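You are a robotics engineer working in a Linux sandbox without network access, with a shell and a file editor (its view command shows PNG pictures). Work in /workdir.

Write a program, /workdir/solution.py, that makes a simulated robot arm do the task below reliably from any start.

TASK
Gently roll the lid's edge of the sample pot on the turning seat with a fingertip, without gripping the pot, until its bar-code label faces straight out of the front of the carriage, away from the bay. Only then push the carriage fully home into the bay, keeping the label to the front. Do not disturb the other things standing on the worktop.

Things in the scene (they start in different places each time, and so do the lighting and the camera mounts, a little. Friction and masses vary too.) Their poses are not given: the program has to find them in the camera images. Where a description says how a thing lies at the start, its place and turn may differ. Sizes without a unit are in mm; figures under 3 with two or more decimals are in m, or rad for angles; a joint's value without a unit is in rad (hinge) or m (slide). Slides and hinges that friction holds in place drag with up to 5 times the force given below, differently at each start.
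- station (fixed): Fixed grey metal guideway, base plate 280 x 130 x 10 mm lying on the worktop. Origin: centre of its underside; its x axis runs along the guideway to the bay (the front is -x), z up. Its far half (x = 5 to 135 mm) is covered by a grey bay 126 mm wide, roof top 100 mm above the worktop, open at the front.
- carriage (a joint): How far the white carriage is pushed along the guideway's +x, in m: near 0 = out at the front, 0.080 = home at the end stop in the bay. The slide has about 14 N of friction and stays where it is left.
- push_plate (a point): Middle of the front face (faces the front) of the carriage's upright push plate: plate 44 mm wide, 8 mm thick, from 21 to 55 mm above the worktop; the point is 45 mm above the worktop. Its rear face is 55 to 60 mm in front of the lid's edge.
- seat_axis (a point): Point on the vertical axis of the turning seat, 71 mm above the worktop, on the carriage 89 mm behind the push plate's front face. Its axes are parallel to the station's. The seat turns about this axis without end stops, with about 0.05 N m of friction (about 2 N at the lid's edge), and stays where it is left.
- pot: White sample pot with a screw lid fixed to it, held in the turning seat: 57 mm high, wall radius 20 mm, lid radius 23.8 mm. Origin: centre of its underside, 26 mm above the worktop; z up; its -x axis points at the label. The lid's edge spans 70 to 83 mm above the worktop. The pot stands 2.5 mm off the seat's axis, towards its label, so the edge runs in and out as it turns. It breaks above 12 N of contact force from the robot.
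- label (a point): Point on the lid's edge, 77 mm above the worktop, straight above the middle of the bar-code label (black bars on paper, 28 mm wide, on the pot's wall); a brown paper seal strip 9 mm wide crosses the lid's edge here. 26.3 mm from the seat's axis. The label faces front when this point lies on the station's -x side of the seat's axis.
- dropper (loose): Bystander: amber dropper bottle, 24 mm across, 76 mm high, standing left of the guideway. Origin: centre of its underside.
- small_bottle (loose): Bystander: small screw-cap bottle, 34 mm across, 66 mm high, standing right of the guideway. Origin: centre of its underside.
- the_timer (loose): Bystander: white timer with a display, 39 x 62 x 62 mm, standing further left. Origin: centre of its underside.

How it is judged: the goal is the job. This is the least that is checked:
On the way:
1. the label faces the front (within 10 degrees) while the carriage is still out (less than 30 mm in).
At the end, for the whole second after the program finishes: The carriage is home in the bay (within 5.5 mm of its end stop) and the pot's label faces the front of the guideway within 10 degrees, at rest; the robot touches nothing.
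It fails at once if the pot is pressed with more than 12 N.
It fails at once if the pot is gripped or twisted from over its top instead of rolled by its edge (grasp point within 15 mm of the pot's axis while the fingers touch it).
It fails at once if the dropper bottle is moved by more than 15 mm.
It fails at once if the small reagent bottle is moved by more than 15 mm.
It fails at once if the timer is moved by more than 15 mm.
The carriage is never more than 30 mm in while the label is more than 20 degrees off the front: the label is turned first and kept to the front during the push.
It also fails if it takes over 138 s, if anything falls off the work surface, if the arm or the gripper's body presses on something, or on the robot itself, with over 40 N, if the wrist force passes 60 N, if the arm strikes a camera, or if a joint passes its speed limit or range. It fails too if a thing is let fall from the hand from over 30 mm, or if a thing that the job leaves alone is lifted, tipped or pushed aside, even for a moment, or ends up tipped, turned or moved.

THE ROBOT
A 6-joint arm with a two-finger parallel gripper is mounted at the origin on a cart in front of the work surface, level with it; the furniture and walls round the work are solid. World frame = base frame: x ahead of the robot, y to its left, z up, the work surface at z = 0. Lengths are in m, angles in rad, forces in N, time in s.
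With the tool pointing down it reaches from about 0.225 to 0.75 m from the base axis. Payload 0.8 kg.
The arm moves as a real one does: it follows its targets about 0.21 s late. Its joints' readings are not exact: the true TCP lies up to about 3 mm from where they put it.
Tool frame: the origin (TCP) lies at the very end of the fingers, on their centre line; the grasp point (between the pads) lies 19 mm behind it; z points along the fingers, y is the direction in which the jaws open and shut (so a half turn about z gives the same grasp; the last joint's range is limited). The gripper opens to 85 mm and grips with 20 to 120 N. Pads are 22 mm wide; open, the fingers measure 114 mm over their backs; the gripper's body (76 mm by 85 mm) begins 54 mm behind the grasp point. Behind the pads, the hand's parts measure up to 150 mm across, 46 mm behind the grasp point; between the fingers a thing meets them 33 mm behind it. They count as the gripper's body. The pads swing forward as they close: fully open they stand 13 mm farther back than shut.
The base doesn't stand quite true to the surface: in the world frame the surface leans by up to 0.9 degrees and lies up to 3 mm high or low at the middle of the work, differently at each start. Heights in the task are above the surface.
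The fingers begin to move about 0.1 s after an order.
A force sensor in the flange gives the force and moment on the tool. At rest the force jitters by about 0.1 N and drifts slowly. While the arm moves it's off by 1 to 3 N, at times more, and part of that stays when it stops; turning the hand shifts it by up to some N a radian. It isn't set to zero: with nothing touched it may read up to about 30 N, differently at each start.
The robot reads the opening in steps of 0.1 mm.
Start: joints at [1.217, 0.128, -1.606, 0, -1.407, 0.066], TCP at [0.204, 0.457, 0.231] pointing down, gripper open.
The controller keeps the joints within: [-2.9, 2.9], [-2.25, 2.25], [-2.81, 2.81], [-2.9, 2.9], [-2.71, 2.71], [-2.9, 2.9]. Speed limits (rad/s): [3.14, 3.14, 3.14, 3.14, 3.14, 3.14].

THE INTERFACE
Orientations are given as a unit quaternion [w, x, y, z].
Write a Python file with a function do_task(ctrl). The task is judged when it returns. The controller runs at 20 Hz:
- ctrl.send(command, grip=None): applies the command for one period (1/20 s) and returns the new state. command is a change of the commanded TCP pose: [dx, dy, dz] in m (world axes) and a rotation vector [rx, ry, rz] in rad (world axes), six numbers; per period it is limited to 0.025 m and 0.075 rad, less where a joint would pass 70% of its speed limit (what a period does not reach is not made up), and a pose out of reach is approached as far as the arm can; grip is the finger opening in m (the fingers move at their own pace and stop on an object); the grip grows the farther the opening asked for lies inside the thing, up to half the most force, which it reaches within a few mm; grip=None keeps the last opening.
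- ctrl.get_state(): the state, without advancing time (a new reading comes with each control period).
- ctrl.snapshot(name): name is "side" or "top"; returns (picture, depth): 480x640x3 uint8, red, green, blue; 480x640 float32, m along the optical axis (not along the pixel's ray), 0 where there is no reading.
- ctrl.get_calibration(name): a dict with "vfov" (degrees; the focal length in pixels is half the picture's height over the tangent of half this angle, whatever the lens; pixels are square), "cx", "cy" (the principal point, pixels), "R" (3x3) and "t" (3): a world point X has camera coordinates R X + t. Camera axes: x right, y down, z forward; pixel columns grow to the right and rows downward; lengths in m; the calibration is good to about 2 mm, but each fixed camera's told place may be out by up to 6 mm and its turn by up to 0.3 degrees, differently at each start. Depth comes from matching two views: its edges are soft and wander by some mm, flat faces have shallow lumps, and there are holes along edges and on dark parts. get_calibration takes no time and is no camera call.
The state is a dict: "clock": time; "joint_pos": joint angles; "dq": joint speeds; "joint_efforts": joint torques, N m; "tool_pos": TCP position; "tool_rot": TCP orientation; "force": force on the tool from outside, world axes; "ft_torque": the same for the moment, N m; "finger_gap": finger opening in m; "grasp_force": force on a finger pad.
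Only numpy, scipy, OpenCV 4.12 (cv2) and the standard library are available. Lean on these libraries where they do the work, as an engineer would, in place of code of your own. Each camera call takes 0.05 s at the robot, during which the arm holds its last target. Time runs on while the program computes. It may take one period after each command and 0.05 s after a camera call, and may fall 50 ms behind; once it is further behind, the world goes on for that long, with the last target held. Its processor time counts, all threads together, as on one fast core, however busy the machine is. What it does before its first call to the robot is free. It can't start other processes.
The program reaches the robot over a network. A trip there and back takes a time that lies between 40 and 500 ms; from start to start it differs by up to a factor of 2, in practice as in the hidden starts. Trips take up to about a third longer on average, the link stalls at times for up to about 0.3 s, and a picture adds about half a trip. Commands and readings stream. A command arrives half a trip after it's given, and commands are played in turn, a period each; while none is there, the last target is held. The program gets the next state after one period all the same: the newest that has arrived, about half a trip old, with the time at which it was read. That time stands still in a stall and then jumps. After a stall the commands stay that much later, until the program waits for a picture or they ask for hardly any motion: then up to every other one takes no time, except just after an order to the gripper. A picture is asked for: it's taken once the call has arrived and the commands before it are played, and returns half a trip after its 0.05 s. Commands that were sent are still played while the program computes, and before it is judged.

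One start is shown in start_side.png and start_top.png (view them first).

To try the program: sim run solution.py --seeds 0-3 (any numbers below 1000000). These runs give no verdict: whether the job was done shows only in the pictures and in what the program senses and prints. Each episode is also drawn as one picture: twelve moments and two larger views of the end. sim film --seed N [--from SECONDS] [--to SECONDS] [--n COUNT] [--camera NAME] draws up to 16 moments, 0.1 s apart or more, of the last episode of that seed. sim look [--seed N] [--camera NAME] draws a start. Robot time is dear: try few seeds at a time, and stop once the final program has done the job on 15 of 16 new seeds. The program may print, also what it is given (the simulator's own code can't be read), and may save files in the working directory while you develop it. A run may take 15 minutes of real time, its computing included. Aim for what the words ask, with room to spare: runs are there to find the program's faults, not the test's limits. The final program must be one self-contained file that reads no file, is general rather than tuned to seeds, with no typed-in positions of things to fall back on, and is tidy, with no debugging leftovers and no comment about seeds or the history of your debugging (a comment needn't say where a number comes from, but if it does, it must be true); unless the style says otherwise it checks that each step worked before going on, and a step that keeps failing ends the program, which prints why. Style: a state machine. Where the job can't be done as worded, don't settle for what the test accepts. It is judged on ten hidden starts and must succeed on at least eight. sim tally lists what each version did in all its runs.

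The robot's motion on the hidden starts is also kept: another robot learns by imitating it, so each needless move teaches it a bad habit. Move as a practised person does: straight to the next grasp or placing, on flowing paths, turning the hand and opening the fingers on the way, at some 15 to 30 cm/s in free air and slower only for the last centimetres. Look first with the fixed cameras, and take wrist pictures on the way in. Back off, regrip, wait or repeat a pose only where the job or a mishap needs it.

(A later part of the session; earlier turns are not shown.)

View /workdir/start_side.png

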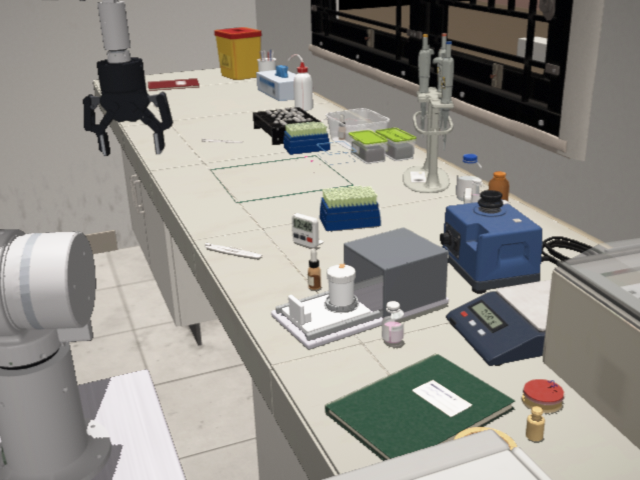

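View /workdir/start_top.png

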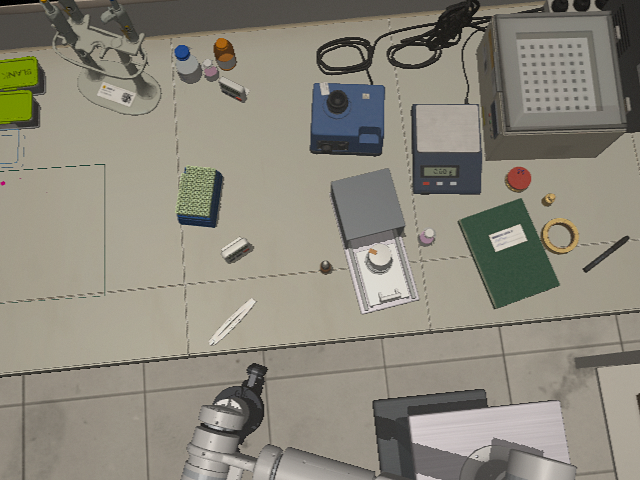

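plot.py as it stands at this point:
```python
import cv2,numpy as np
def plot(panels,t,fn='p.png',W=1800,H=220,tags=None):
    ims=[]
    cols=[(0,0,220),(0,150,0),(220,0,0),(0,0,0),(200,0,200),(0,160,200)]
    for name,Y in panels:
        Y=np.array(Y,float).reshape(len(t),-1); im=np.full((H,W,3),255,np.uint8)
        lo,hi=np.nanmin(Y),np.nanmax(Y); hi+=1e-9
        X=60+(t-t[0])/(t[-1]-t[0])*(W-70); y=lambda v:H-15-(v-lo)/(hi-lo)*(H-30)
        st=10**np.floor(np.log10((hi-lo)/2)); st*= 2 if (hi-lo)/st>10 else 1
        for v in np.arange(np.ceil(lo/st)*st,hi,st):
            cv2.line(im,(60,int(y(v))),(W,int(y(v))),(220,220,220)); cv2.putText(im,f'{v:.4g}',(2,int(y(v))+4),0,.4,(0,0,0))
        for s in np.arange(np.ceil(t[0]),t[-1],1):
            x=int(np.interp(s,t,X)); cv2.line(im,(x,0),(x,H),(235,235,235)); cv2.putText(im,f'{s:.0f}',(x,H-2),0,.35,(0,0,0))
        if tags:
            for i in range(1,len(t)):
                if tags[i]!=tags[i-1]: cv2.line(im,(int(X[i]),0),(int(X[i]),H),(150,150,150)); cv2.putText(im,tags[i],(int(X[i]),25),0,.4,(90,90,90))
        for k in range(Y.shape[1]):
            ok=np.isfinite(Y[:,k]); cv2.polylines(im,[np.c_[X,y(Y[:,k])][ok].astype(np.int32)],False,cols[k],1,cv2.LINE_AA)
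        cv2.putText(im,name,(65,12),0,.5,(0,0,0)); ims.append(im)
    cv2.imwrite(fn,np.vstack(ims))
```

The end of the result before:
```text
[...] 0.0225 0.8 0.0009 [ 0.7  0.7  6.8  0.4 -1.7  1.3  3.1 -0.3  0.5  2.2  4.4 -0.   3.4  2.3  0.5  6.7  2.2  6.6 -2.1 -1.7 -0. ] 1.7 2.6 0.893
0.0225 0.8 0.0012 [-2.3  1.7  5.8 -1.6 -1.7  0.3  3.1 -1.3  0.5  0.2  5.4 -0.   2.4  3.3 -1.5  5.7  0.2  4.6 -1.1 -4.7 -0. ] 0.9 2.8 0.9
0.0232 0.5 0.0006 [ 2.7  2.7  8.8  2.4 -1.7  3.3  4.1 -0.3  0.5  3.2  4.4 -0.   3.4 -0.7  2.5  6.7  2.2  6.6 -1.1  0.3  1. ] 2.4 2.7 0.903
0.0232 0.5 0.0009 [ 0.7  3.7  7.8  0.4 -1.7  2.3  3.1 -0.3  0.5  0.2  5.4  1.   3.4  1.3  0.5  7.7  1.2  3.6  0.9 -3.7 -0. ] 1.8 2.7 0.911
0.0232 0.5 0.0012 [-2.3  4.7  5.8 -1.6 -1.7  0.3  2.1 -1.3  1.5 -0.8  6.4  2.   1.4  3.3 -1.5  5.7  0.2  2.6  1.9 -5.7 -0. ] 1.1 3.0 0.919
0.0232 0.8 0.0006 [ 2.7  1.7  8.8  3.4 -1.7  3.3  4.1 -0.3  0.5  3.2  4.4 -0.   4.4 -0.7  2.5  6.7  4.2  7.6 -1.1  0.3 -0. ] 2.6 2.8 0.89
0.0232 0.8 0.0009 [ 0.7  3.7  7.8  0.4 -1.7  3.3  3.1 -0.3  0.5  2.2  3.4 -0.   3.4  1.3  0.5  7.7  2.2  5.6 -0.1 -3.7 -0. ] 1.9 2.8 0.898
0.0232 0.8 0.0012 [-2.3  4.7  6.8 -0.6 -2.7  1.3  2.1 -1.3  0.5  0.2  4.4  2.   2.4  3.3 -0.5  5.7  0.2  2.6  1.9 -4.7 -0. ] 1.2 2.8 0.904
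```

```bash
cd /workdir; cat > t4.py <<'E'
exec(open('t3.py').read().split('S=[]')[0])
S=[]
for f,tp,sp,tc,sc in sets:
    v=View(*tp,tc); c=v.cloud()
    pl=fit_worktop(c[::4,::4][v.depth[::4,::4]>0]); r,l=find_roof_and_lid(v,c,pl)
    r,yaw,q=fit_roof(v,pl,r,np.arctan2(*(r-l)[::-1])); l,_=fit_lid_from_above(v,pl,l)
    s=View(*sp,sc); C2,_=fit_lid_from_side(s,lift(l,LID_Z,pl)); a2=seal_from_side(s,C2+[0,0,.001])[0]
    grid = np.stack(np.meshgrid(*2 * [np.arange(-0.03, 0.0301, 0.0005)]), axis=-1)
    b=brownness(v.colour(lift(l+grid,LID_Z,pl))); rr=np.linalg.norm(grid,axis=-1); b-=np.median(b[rr<.02])
    w=np.clip((b-.2)/.3,0,1)*(rr<.028); seal=l+np.tensordot(w,grid,2)/w.sum()
    S.append((v,pl,l,seal,a2,w.sum()/4,yaw,r))
print(np.array([s[5] for s in S]))
for R in(.0225,.023,.0235,.024):
    L=[fit_lid_from_above(v,pl,l,R)[0] for v,pl,l,*_ in S]
    d=np.array([s[3]-l for s,l in zip(S,L)]); a=np.arctan2(d[:,1],d[:,0]); rad=np.hypot(*d.T)*1e3
    co=np.linalg.lstsq(np.c_[np.ones(len(a)),np.cos(a),np.sin(a)],rad,rcond=None)[0]
    e=np.degrees(wrap(np.array([s[4] for s in S])-a))
    print(R,np.round(co,2).tolist(),rad.std().round(2),e,e.mean().round(1),e.std().round(1))
o=[]
for (v,pl,l,*_) in S:
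    grid = np.stack(np.meshgrid(*2 * [np.arange(-0.032, 0.0321, 0.00025)]), axis=-1)
    im=v.colour(lift(l+grid,LID_Z,pl))[...,::-1].astype(np.uint8).copy(); 
    for t in np.arange(0,6.28,.2): cv2.circle(im,tuple((128+unit(t)*95).round().astype(int)),1,(0,0,255),-1)
    o.append(im)
cv2.imwrite('v.png',np.vstack([np.hstack(o[i:i+7]) for i in(0,7,14)]))
E
python3 t4.py
```

View /workdir/v.png

```text
[128.6 138.8 115.9 143.4 137.4 128.4 123.2 134.6 149.6 118.8 116.4 131.7 152.1 146.4 141.4 116.6 134.6 166.8 127.2 207.1 133.9]
0.0225 [16.42, -0.77, 0.15] 2.0 [-0.5  3.2  6.2 -0.7 -1.4  2.   2.6  0.2  0.1  0.4  3.9  1.   2.6  1.9 -0.4  6.2  0.  -3.9  0.7  8.5  0. ] 1.6 2.8
0.023 [16.52, -0.8, 0.07] 2.04 [-0.3  3.7  6.6 -0.9 -2.2  2.   3.2 -0.6  1.4 -0.   5.2  2.   2.9  2.5 -0.8  5.9 -0.  -3.5  2.2  5.7 -1.9] 1.6 2.8
0.0235 [16.27, -0.75, 0.21] 2.13 [-0.4  3.3  5.7 -1.6 -0.5  2.9  3.7 -0.8  0.3 -0.9  4.6  2.5  3.6  2.1 -2.6  4.9 -0.3 -4.5  1.2  1.7 -0.9] 1.1 2.6
0.024 [15.94, -1.34, 0.47] 2.65 [-1.  -1.9 -6.  -1.9  2.5  1.   1.1 10.1 -5.7 -3.5  0.7  2.1  4.   1.2 -3.4 -0.3 -3.3 -7.9 -0.5  6.5  0.1] -0.3 4.1
```

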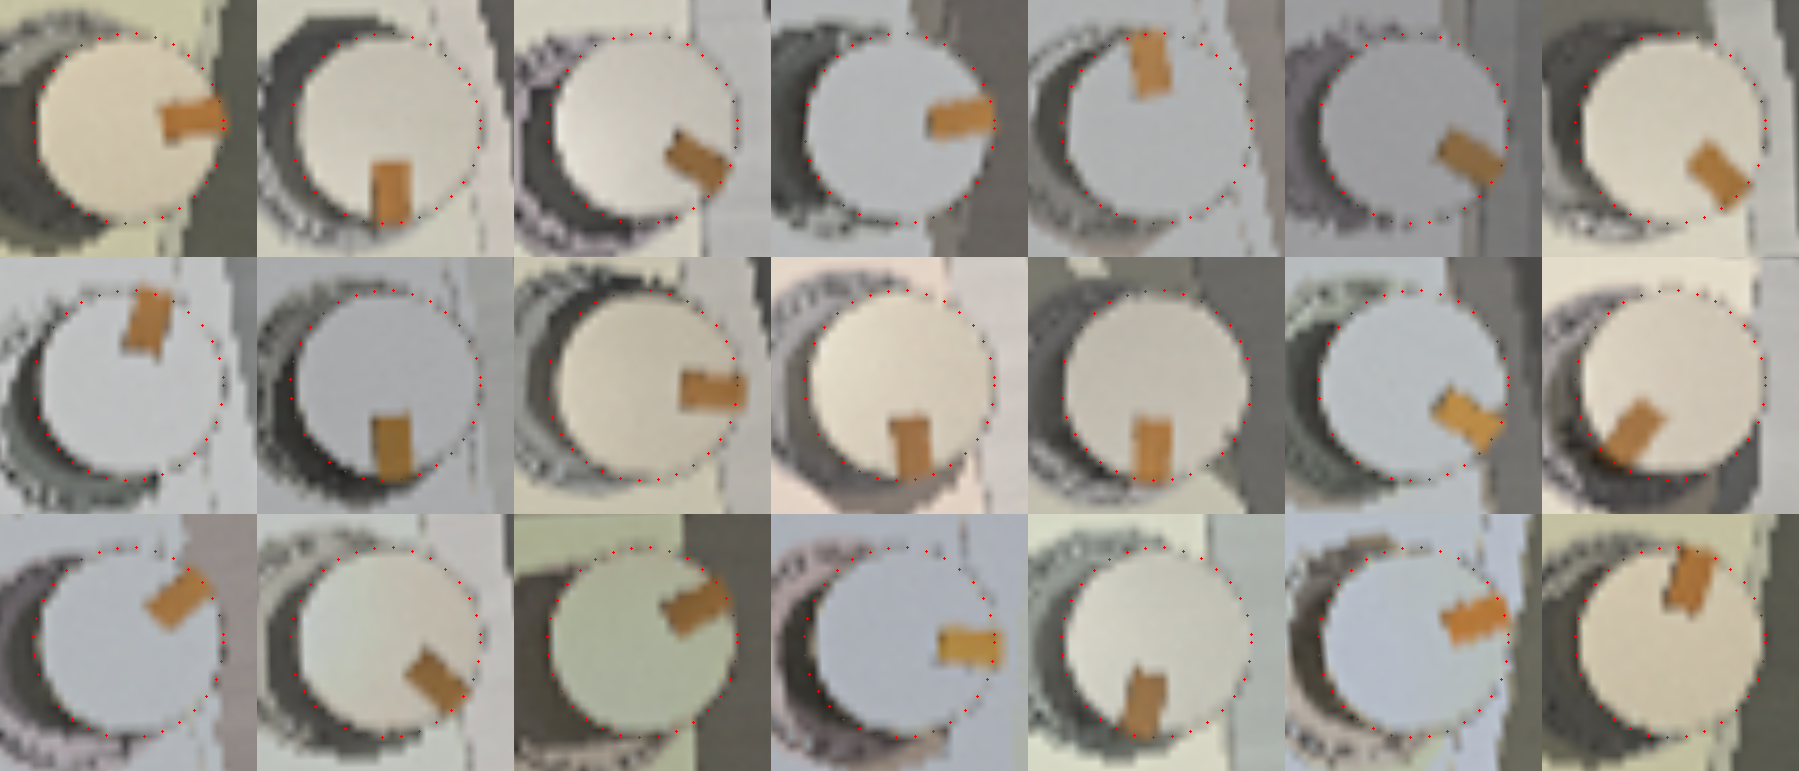

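```bash
cd /workdir; cat > p4.py <<'E'
exec(open('p3.py').read().split('for k in')[0])
cy=g('cmd')[:,3]; roll=np.where(g('tag')=='roll')[0]; i=list(g('tag')).index('touch'); off=L[i-1]['cmd'][:3]-L[i-1]['tool_pos']; print(off*1e3)
j=list(g('tag')).index('push'); print((L[j-1]['cmd'][:3]-L[j-1]['tool_pos'])*1e3, (L[-1]['cmd'][:3]-L[-1]['tool_pos'])*1e3)
for k in roll[::4]:
    n=-R[k].as_matrix()[:2,0]; tt=np.array([-n[1],n[0]]); ym=np.arctan2(-n[1],-n[0]); p=L[k]['tool_pos']
    c=np.array([np.interp(-ym,-cy[roll],g('cmd')[roll,a]) for a in range(3)]) if 1.55>ym>-1.18 else L[k]['cmd'][:3]
    d=(c-off-p)*1e3
    print(f"{t[k]:.2f} yaw {ym:.2f} defl n {d[:2]@n:.2f} t {d[:2]@tt:.2f} z {d[2]:.2f}  N {2*L[k]['grasp_force']:.1f} T {M[k,0]/.175:.1f} Fz {F[k,2]:.1f} trim {L[k]['trim']*1e3:.2f}")
E
python3 p4.py
```

```text
[-0.3  -0.41 -0.98]
[-0.27 -0.44 -1.46] [-1.22 -1.45  0.4 ]
8.22 yaw 1.60 defl n -1.23 t 0.16 z 0.57  N 0.6 T -0.1 Fz 0.3 trim 0.00
8.43 yaw 1.60 defl n -1.13 t 0.12 z 0.56  N 2.0 T 0.4 Fz 0.7 trim 0.00
8.62 yaw 1.60 defl n -0.99 t 0.10 z 0.56  N 3.8 T 0.8 Fz 1.7 trim 0.00
8.82 yaw 1.60 defl n -0.87 t -0.37 z 0.57  N 4.9 T 0.8 Fz 2.1 trim 0.00
9.03 yaw 1.59 defl n -0.84 t -0.97 z 0.58  N 5.1 T 1.0 Fz 1.9 trim -0.01
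9.22 yaw 1.58 defl n -0.75 t -1.55 z 0.57  N 5.9 T 1.3 Fz 2.5 trim -0.01
9.43 yaw 1.57 defl n -0.81 t -2.01 z 0.56  N 5.2 T -0.2 Fz 1.5 trim -0.01
9.62 yaw 1.55 defl n -0.62 t -0.94 z 0.55  N 4.9 T -1.4 Fz 1.8 trim -0.02
9.82 yaw 1.53 defl n -0.60 t -1.37 z 0.53  N 4.7 T -2.6 Fz 0.7 trim -0.04
10.03 yaw 1.50 defl n -0.75 t -1.50 z 0.53  N 5.0 T -2.8 Fz 0.6 trim -0.06
10.22 yaw 1.47 defl n -0.90 t -1.55 z 0.52  N 5.3 T -2.8 Fz 0.6 trim -0.07
10.43 yaw 1.44 defl n -1.01 t -1.57 z 0.52  N 5.6 T -2.9 Fz 1.5 trim -0.07
10.62 yaw 1.41 defl n -1.01 t -1.58 z 0.52  N 5.7 T -2.9 Fz 0.5 trim -0.07
10.82 yaw 1.36 defl n -0.97 t -1.56 z 0.50  N 5.7 T -3.1 Fz 1.6 trim -0.06
11.03 yaw 1.32 defl n -0.94 t -1.52 z 0.51  N 5.7 T -3.0 Fz 1.6 trim -0.06
11.22 yaw 1.26 defl n -0.92 t -1.48 z 0.51  N 5.8 T -3.1 Fz 1.9 trim -0.05
11.43 yaw 1.20 defl n -0.90 t -1.43 z 0.50  N 5.9 T -3.1 Fz 1.9 trim -0.04
11.62 yaw 1.13 defl n -0.87 t -1.37 z 0.49  N 6.1 T -3.1 Fz 2.3 trim -0.02
11.82 yaw 1.05 defl n -0.84 t -1.28 z 0.49  N 6.1 T -3.3 Fz 3.3 trim -0.01
12.03 yaw 0.96 defl n -0.81 t -1.17 z 0.48  N 6.2 T -3.3 Fz 3.6 trim 0.01
12.22 yaw 0.86 defl n -0.78 t -1.02 z 0.48  N 6.3 T -3.4 Fz 4.8 trim 0.03
12.43 yaw 0.76 defl n -0.74 t -0.86 z 0.47  N 6.3 T -3.5 Fz 5.1 trim 0.06
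12.62 yaw 0.66 defl n -0.71 t -0.68 z 0.47  N 6.1 T -3.4 Fz 4.4 trim 0.08
12.82 yaw 0.56 defl n -0.71 t -0.50 z 0.48  N 5.5 T -3.4 Fz 4.5 trim 0.09
13.03 yaw 0.46 defl n -0.73 t -0.15 z 0.67  N 2.2 T -2.4 Fz 0.6 trim 0.06
13.22 yaw 0.36 defl n -0.48 t 0.50 z 0.81  N 1.2 T -1.4 Fz -0.6 trim -0.05
13.43 yaw 0.26 defl n -0.28 t 0.64 z 0.86  N 1.3 T -1.4 Fz -0.9 trim -0.16
13.62 yaw 0.16 defl n -0.42 t 0.69 z 0.85  N 1.3 T -1.6 Fz -0.8 trim -0.28
13.82 yaw 0.06 defl n -0.61 t 0.65 z 0.89  N 1.5 T -1.6 Fz -1.4 trim -0.39
14.03 yaw -0.04 defl n -0.79 t 0.60 z 0.93  N 1.6 T -1.9 Fz -1.0 trim -0.51
14.22 yaw -0.14 defl n -0.95 t 0.60 z 0.96  N 1.6 T -1.7 Fz 0.3 trim -0.62
14.43 yaw -0.24 defl n -1.11 t 0.57 z 0.97  N 1.6 T -1.8 Fz -1.1 trim -0.73
14.62 yaw -0.34 defl n -1.25 t 0.51 z 0.98  N 1.6 T -1.8 Fz -0.5 trim -0.83
14.82 yaw -0.44 defl n -1.39 t 0.46 z 0.97  N 1.6 T -1.8 Fz -0.3 trim -0.94
15.03 yaw -0.54 defl n -1.53 t 0.39 z 0.97  N 1.6 T -1.8 Fz -0.7 trim -1.05
15.22 yaw -0.64 defl n -1.67 t 0.30 z 0.95  N 1.7 T -1.8 Fz -1.4 trim -1.16
15.43 yaw -0.74 defl n -1.81 t 0.19 z 0.94  N 1.7 T -1.9 Fz 0.1 trim -1.27
15.62 yaw -0.83 defl n -2.04 t 0.47 z 0.80  N 0.4 T -0.6 Fz -1.0 trim -1.38
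15.82 yaw -0.93 defl n -2.55 t 0.67 z 0.55  N 0.0 T -0.2 Fz -1.1 trim -1.53
16.02 yaw -1.02 defl n -2.64 t 0.44 z 0.59  N 0.0 T -0.2 Fz -0.4 trim -1.69
16.23 yaw -1.09 defl n -2.65 t 0.25 z 0.59  N 0.0 T -0.3 Fz -0.6 trim -1.84
16.43 yaw -1.14 defl n -2.59 t -0.62 z 0.59  N 3.9 T -2.8 Fz 0.7 trim -1.95
16.62 yaw -1.17 defl n -2.77 t -0.63 z 0.54  N 5.7 T -2.7 Fz 0.5 trim -1.97
16.82 yaw -1.18 defl n -2.75 t -0.77 z 0.55  N 5.5 T -2.9 Fz 0.3 trim -1.96
```

```bash
cd /workdir; cat > p4.py <<'E'
exec(open('p3.py').read().split('for k in')[0])
for k in np.where((t>15)&(t<26))[0][::3]:
    print(f"{t[k]:.2f}",L[k]['tag'],L[k]['cmd']*1e3,(L[k]['cmd'][:3]-L[k]['tool_pos'])*1e3,round(2*L[k]['grasp_force'],1),np.degrees(R[k].as_matrix()[:2,2]),L[k]['joint_efforts'])
E
python3 p4.py
```

```text
15.03 roll [ 494.64  373.87   68.   -752.04] [ 6.08  3.46 -0.02] 1.6 [-0.01  0.02] [  0.35 -21.67  13.98  -0.54   0.26   0.03]
15.18 roll [ 496.69  375.3    68.   -827.04] [ 6.46  2.95 -0.03] 1.6 [-0.01  0.03] [  0.24 -21.79  13.96  -0.56   0.25   0.06]
15.32 roll [ 498.83  376.58   68.   -902.04] [ 6.81  2.43 -0.04] 1.7 [-0.02  0.03] [  0.14 -21.94  13.93  -0.59   0.2    0.04]
15.47 roll [ 501.03  377.69   68.   -976.23] [ 7.08  1.84 -0.05] 1.6 [-0.01  0.04] [ -0.09 -22.09  13.88  -0.62   0.17   0.04]
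15.62 roll [  503.03   378.48    68.   -1041.11] [ 6.85  0.8  -0.19] 0.4 [0.03 0.07] [ -0.79 -22.1   13.4   -0.62  -0.19   0.07]
15.78 roll [  504.75   378.94    68.   -1094.36] [ 6.37 -0.55 -0.43] 0.0 [0.08 0.11] [ -1.54 -22.11  13.09  -0.62  -0.28   0.07]
15.93 roll [  506.14   379.18    68.   -1135.89] [ 5.71 -1.44 -0.41] 0.0 [0.07 0.1 ] [ -1.39 -22.43  13.1   -0.63  -0.31   0.09]
16.07 roll [  507.16   379.24    68.   -1165.54] [ 4.8  -2.14 -0.39] 0.0 [0.07 0.1 ] [ -1.37 -22.56  13.09  -0.61  -0.29   0.06]
16.23 roll [  507.8    379.16    68.   -1182.91] [ 3.77 -2.65 -0.39] 0.0 [0.07 0.1 ] [ -1.42 -22.68  13.08  -0.62  -0.31   0.06]
16.38 roll [  507.87   379.28    68.   -1186.2 ] [ 2.94 -2.46 -0.4 ] 3.1 [-0.01  0.06] [ -3.58 -22.38  13.18  -1.1   -0.     0.04]
16.52 roll [  507.85   379.32    68.   -1186.2 ] [ 2.13 -2.5  -0.44] 5.6 [-0.05  0.08] [ -4.99 -22.22  13.03  -1.79  -0.08   0.02]
16.68 roll [  507.84   379.36    68.   -1186.2 ] [ 1.6  -2.63 -0.44] 5.7 [-0.05  0.11] [ -5.19 -22.33  13.    -1.87  -0.11   0.  ]
16.82 roll [  507.83   379.37    68.   -1186.2 ] [ 1.45 -2.67 -0.43] 5.5 [-0.05  0.1 ] [ -5.11 -22.25  13.04  -1.88  -0.1    0.02]
16.98 roll [  507.83   379.37    68.   -1186.2 ] [ 1.41 -2.68 -0.44] 5.4 [-0.05  0.1 ] [ -5.05 -22.22  13.09  -1.86  -0.11   0.02]
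17.52 off [  507.52   380.14    68.   -1186.2 ] [ 1.08 -1.92 -0.44] 5.3 [-0.05  0.1 ] [ -5.03 -22.21  13.11  -1.85  -0.1    0.02]
17.67 off [  506.18   383.46    68.   -1186.2 ] [-0.26  1.4  -0.44] 5.3 [-0.05  0.1 ] [ -5.03 -22.2   13.11  -1.86  -0.12   0.03]
17.82 off [  504.44   387.75    68.   -1186.2 ] [-2.01  5.68 -0.44] 5.2 [-0.05  0.1 ] [ -3.79 -22.03  13.25  -1.87  -0.09   0.02]
17.97 off [  503.44   390.23    68.   -1186.2 ] [-3.12  7.93 -0.38] 2.2 [-0.06  0.06] [ -0.42 -22.06  13.63  -1.71   0.09   0.03]
18.12 off [  503.33   390.49    68.31 -1186.2 ] [-3.75  6.67 -0.13] 0.0 [ 0.09 -0.06] [  1.56 -22.71  13.14  -0.62  -0.38   0.07]
18.27 off [  503.33   390.49    80.59 -1186.2 ] [-2.12  3.09 12.13] 0.0 [ 0.07 -0.08] [  0.62 -23.02  13.04  -0.36  -0.29   0.08]
18.42 off [  503.33   390.49   107.2  -1186.2 ] [-0.9   0.82 38.73] 0.0 [ 0.06 -0.08] [  0.62 -23.52  13.27  -0.23  -0.34   0.07]
18.57 off [  503.33   390.49   125.87 -1186.2 ] [ 0.07  0.47 55.06] 0.0 [-0.09 -0.17] [  0.89 -32.39  14.85  -0.27  -0.62   0.07]
18.72 off [  503.31   390.46   128.   -1186.  ] [ 0.03  0.14 40.91] 0.0 [-0.09 -0.15] [  0.93 -29.39  14.5   -0.24  -0.49   0.06]
18.87 off [  502.08   389.02   128.02 -1174.3 ] [-2.01 -2.13 17.11] 0.0 [ 0.08 -0.01] [  0.91 -24.02  12.34  -0.21  -0.13   0.06]
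19.02 off [  497.41   383.54   128.08 -1129.85] [-6.69 -7.72  3.85] 0.0 [0.12 0.03] [  0.89 -24.32  12.28  -0.2   -0.12   0.03]
19.17 off [  488.21   372.73   128.21 -1042.21] [-15.13 -17.93   1.01] 0.0 [ 0.04 -0.03] [  0.41 -28.33  10.39  -0.23  -0.18  -0.08]
19.32 off [ 474.46  356.58  128.4  -911.22] [-26.21 -31.77   0.12] 0.0 [-0.01 -0.07] [ -1.55 -29.51   9.55  -0.25   0.54  -0.08]
19.47 off [ 456.97  336.04  128.63 -744.64] [-37.79 -45.9    0.29] 0.0 [-0.02 -0.08] [ -1.57 -29.81   9.36  -0.26   0.38  -0.06]
19.62 off [ 437.14  312.75  128.91 -555.79] [-47.82 -57.64   0.25] 0.0 [-0.02 -0.07] [ -1.54 -29.     9.31  -0.28   0.35  -0.08]
19.77 off [ 416.71  288.74  129.19 -361.15] [-54.24 -65.07   0.12] 0.0 [-0.01 -0.07] [ -1.52 -27.19   9.59  -0.26   0.32  -0.11]
19.92 off [ 397.48  266.16  129.45 -178.  ] [-56.05 -67.04  -0.11] 0.0 [-0.   -0.06] [ -1.49 -24.66  10.    -0.24   0.31  -0.1 ]
20.07 off [381.1  246.92 129.67 -22.03] [-52.95 -63.26  -0.37] 0.0 [ 0.01 -0.05] [ -1.45 -21.76  10.51  -0.25   0.3   -0.08]
20.22 off [368.81 232.49 129.84  95.04] [-45.39 -54.24  -0.61] 0.0 [ 0.02 -0.05] [ -1.34 -18.75  10.99  -0.22   0.31  -0.1 ]
20.37 off [361.17 223.51 129.95 167.8 ] [-34.53 -41.42  -0.77] 0.0 [ 0.02 -0.04] [ -1.23 -15.81  11.4   -0.19   0.31  -0.07]
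20.52 off [357.83 219.59 129.99 199.59] [-22.29 -27.07  -0.86] 0.0 [ 0.03 -0.03] [ -1.13 -13.37  11.73  -0.21   0.36  -0.07]
20.67 off [357.28 218.95 130.   204.82] [-11.28 -14.22  -0.88] 0.0 [ 0.04 -0.01] [ -1.05 -11.66  11.84  -0.2    0.38  -0.05]
20.82 off [357.28 218.95 130.   204.82] [-4.16 -5.91 -0.85] 0.0 [ 0.04 -0.01] [ -1.04 -11.17  11.76  -0.21   0.39  -0.08]
20.97 off [357.28 218.95 130.   204.82] [-1.13 -2.17 -0.73] 0.0 [0.05 0.  ] [ -1.15 -11.9   11.32  -0.2    0.36  -0.06]
21.52 off [357.71 219.87 129.74 204.82] [ 0.24  0.58 -0.66] 0.0 [0.05 0.  ] [ -1.25 -13.57  10.7   -0.2    0.35  -0.07]
21.67 off [360.2  225.16 128.26 204.82] [ 2.74  5.9  -2.15] 0.0 [0.05 0.  ] [ -1.24 -13.57  10.69  -0.2    0.34  -0.07]
21.82 off [365.49 236.44 125.11 204.82] [ 7.99 17.15 -5.3 ] 0.0 [0.06 0.01] [-0.04 -9.03 12.15 -0.21  0.34  0.02]
21.97 off [373.26 252.99 120.48 204.82] [14.9  32.23 -9.22] 0.0 [ 0.04 -0.  ] [ 1.67 -6.4  14.09 -0.2   0.44  0.08]
22.12 off [382.45 272.56 115.   204.82] [ 20.65  44.78 -13.  ] 0.0 [0.06 0.01] [ 1.6  -6.4  14.04 -0.2   0.44  0.07]
22.27 off [391.64 292.13 109.52 204.82] [ 24.1   51.98 -15.11] 0.0 [0.05 0.01] [ 1.43 -7.58 14.05 -0.21  0.4   0.08]
22.42 off [399.41 308.68 104.89 204.82] [ 24.06  51.77 -15.09] 0.0 [0.04 0.  ] [ 1.19 -9.76 13.73 -0.24  0.37  0.06]
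22.57 off [404.71 319.96 101.74 204.82] [ 20.48  44.08 -12.88] 0.0 [ 0.03 -0.01] [  0.98 -12.46  13.29  -0.24   0.29   0.06]
22.72 off [407.19 325.25 100.26 204.82] [14.35 30.84 -9.04] 0.0 [ 0.03 -0.01] [  0.73 -15.23  12.71  -0.23   0.28   0.06]
22.87 off [407.62 326.17 100.   204.82] [ 7.73 16.49 -4.86] 0.0 [ 0.02 -0.02] [  0.56 -17.63  12.2   -0.24   0.28   0.05]
23.02 off [407.62 326.17  96.88 204.82] [ 3.06  6.45 -5.26] 0.0 [ 0.03 -0.01] [  0.58 -18.34  12.03  -0.28   0.27   0.05]
23.17 off [407.62 326.17  82.39 204.82] [  0.81   1.72 -18.56] 0.0 [0.04 0.  ] [  0.72 -17.55  12.33  -0.3    0.29   0.06]
23.32 off [407.62 326.17  60.58 204.82] [  0.03   0.23 -39.49] 0.0 [0.07 0.03] [  0.88 -14.71  12.17  -0.33   0.48   0.04]
23.47 off [407.62 326.17  42.62 204.82] [ -1.11  -1.01 -51.84] 0.0 [0.19 0.14] [  0.92 -12.63   8.84  -0.34   0.55   0.05]
23.62 off [407.62 326.17  36.14 204.82] [ -0.69  -0.71 -41.97] 0.0 [0.11 0.07] [  0.95 -14.43   9.96  -0.36   0.49   0.06]
23.77 off [407.62 326.17  36.   204.82] [ -0.16  -0.28 -21.97] 0.0 [ 0.02 -0.02] [  0.99 -17.96  10.56  -0.39   0.24   0.07]
23.92 off [407.62 326.17  36.   204.82] [ 0.12 -0.04 -7.49] 0.0 [-0.02 -0.05] [  1.   -20.06  10.65  -0.42   0.15   0.05]
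24.07 off [407.62 326.17  36.   204.82] [-0.08 -0.24 -2.29] 0.0 [ 0.02 -0.01] [  0.97 -18.19  10.03  -0.44   0.26   0.07]
24.61 push [408.8  326.41  36.   204.82] [ 1.   -0.13 -0.51] 0.0 [0.05 0.02] [  0.95 -17.01   9.71  -0.55   0.32   0.07]
24.76 push [412.32 327.15  36.   204.82] [ 4.54  0.62 -0.46] 0.0 [0.05 0.01] [  0.92 -17.     9.71  -0.6    0.33   0.04]
24.91 push [415.85 327.88  36.   204.82] [ 8.12  1.41 -0.29] 0.0 [0.04 0.  ] [ -0.13 -15.78  11.79  -0.64   0.2   -0.  ]
25.06 push [419.37 328.61  36.   204.82] [10.28  1.43  0.22] 0.0 [ 0.03 -0.  ] [ -1.69 -16.64  12.57  -0.65  -0.38  -0.06]
25.21 push [422.9  329.34  36.   204.82] [10.24  1.4  -0.16] 0.0 [0.05 0.01] [ -1.38 -17.05  12.19  -0.69  -0.29  -0.06]
25.36 push [426.42 330.07  36.   204.82] [10.05  1.61 -0.28] 0.0 [0.05 0.01] [ -1.31 -17.34  12.25  -0.71  -0.3   -0.06]
25.51 push [429.95 330.81  36.   204.82] [12.86  2.29 -0.26] 13.3 [-0.34 -0.18] [ -4.73 -14.26  14.03  -1.72   2.79  -0.09]
25.66 push [433.47 331.54  36.   204.82] [14.12  2.53 -0.26] 14.4 [-0.48 -0.26] [ -4.32 -13.99  14.68  -1.84   3.31  -0.12]
25.81 push [437.   332.27  36.   204.82] [14.15  2.56 -0.22] 14.4 [-0.48 -0.26] [ -4.29 -14.37  14.7   -1.82   3.32  -0.1 ]
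25.96 push [440.52 333.    36.   204.82] [14.18  2.58 -0.19] 14.4 [-0.49 -0.26] [ -4.27 -14.59  14.8   -1.84   3.31  -0.12]
```

```bash
cd /workdir; cat > p5.py <<'E'
exec(open('p3.py').read().split('for k in')[0])
from plot import *
C=g('cmd'); P=g('tool_pos'); ym=np.array([np.arctan2(m[1,0],m[0,0]) for m in R.as_matrix()])
k=np.where((t>5)&(t<19))[0]; idx=np.arange(len(t))
from scipy.signal import lfilter
best=min(((np.abs(np.interp(idx-d,idx,C[:,3])-ym)[k[60:220]].mean(),d) for d in np.arange(2,14,.1))); print(best)
d=best[1]; Cd=np.array([np.interp(idx-d,idx,C[:,a]) for a in range(4)]).T; Cd[:,:3]-=[-.3e-3,-.41e-3,-.45e-3]
az=lambda p:np.arctan2(p[:,1],p[:,0]); rr=lambda p:np.hypot(p[:,0],p[:,1])
e=np.c_[(az(Cd)-az(P))*600,(rr(Cd)-rr(P))*1e3,(Cd[:,2]-P[:,2])*1e3,(Cd[:,3]-ym)*35]
E=g('joint_efforts'); E=E-[0,*E[i,1:]]
plot([('err az,r,z,yaw',np.clip(e[k],-4,4)),('effort',E[k,:5]),('dq',np.clip(g('dq')[k,:5],-.07,.07)),('M',M[k]/.175),('dt',np.gradient(t)[k])],t[k],H=280)
E
python3 p5.py
```

View /workdir/p.png

```text
(np.float64(0.001532396160145166), np.float64(8.600000000000005))
```

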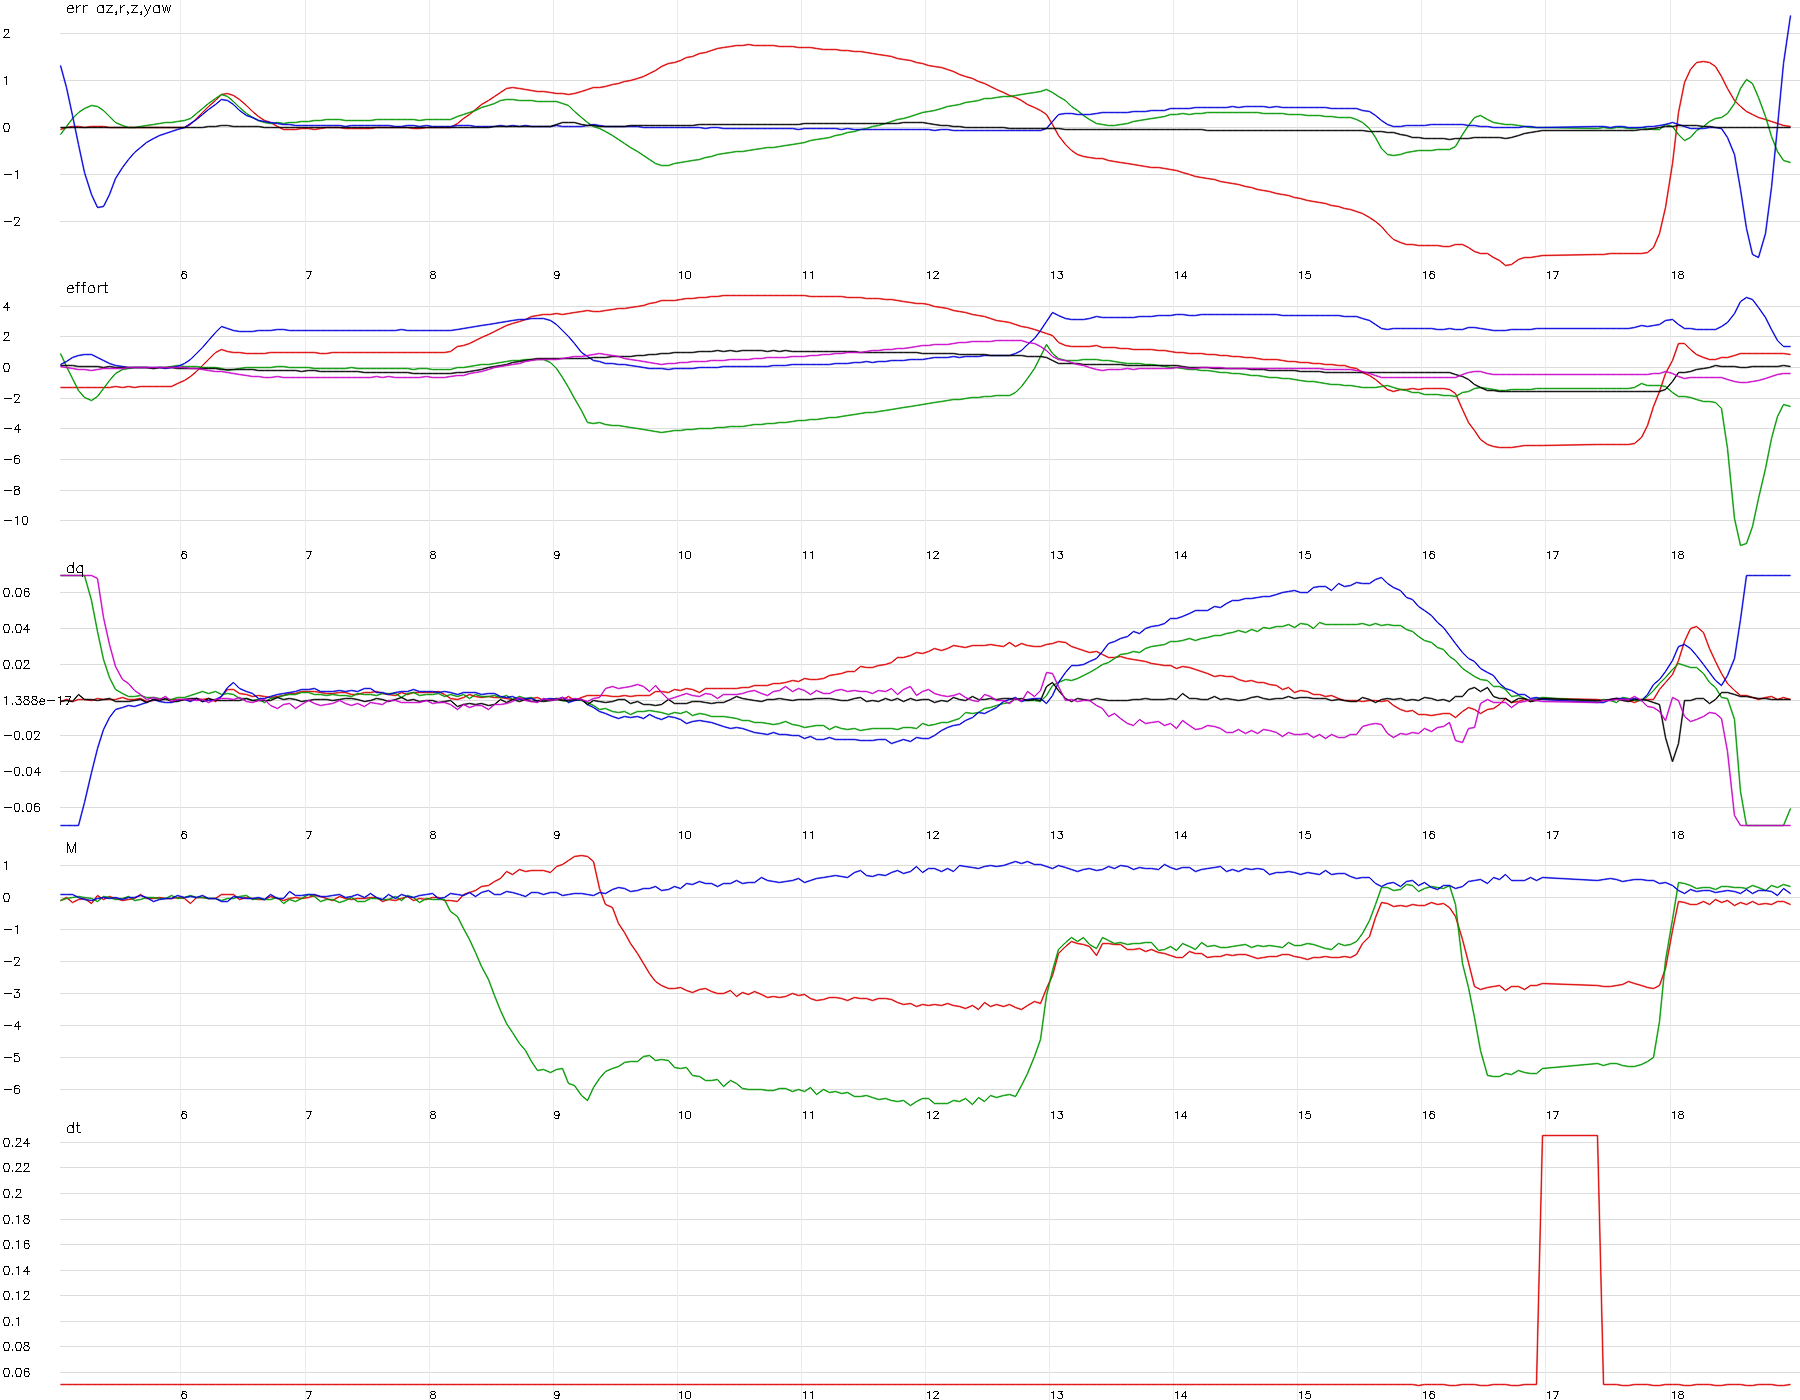

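```bash
cd /workdir; cat > e3.py <<'E'
def do_task(ctrl):
    r=A(ctrl); r.move(np.array([.45,.25,.2]),.5,1.8,0.); r.wait(.5); az=np.arctan2(.25,.45); rad=np.hypot(.45,.25); yaw=.5; sg=1
    for k,(w,v) in enumerate([(0,0),(.15,0),(.22,0),(.3,0),(.4,0),(0,.006),(0,.009),(0,.013),(0,.02)]):
        r.tag=f'w{w}v{v}'; sg=-sg
        for i in range(50):
            az+=(1 if i<20 else -1)*.003*.05/.5; rad+=sg*v*.05; yaw+=sg*w*.05
            r.step(np.r_[rad*unit(az),.2],yaw)
    pickle.dump(LOG,open('/workdir/data/e3.pkl','wb'))
E
cat perc.py exlib.py e3.py > x.py; sim run x.py --seeds 2; cat > p6.py <<'E'
from plot import *; import pickle
L=pickle.load(open('data/e3.pkl','rb'))[44:]; g=lambda k:np.array([s[k] for s in L]); t=g('clock'); C=g('cmd'); P=g('tool_pos'); idx=np.arange(len(t))
az=lambda p:np.arctan2(p[:,1],p[:,0])
plot([('err',np.c_[[(np.interp(idx-d,idx,az(C))-az(P))*520 for d in(9,11)]].T),('eff',g('joint_efforts')[:,0]),('dq',np.clip(g('dq'),-.06,.06)),('dt',np.gradient(t))],t,tags=list(g('tag')),H=260)
E
python3 p6.py
```

View /workdir/p.png

```text
seed 2: ran (26.27 s)
  peaks (forces smoothed over 0.04 s; joint_speed as a share of its limit): {'wrist_N': 0.54, 'joint_speed': 0.21}
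seed 2 drawn, picture: /workdir/pics/film_24_2.png
1 run
```

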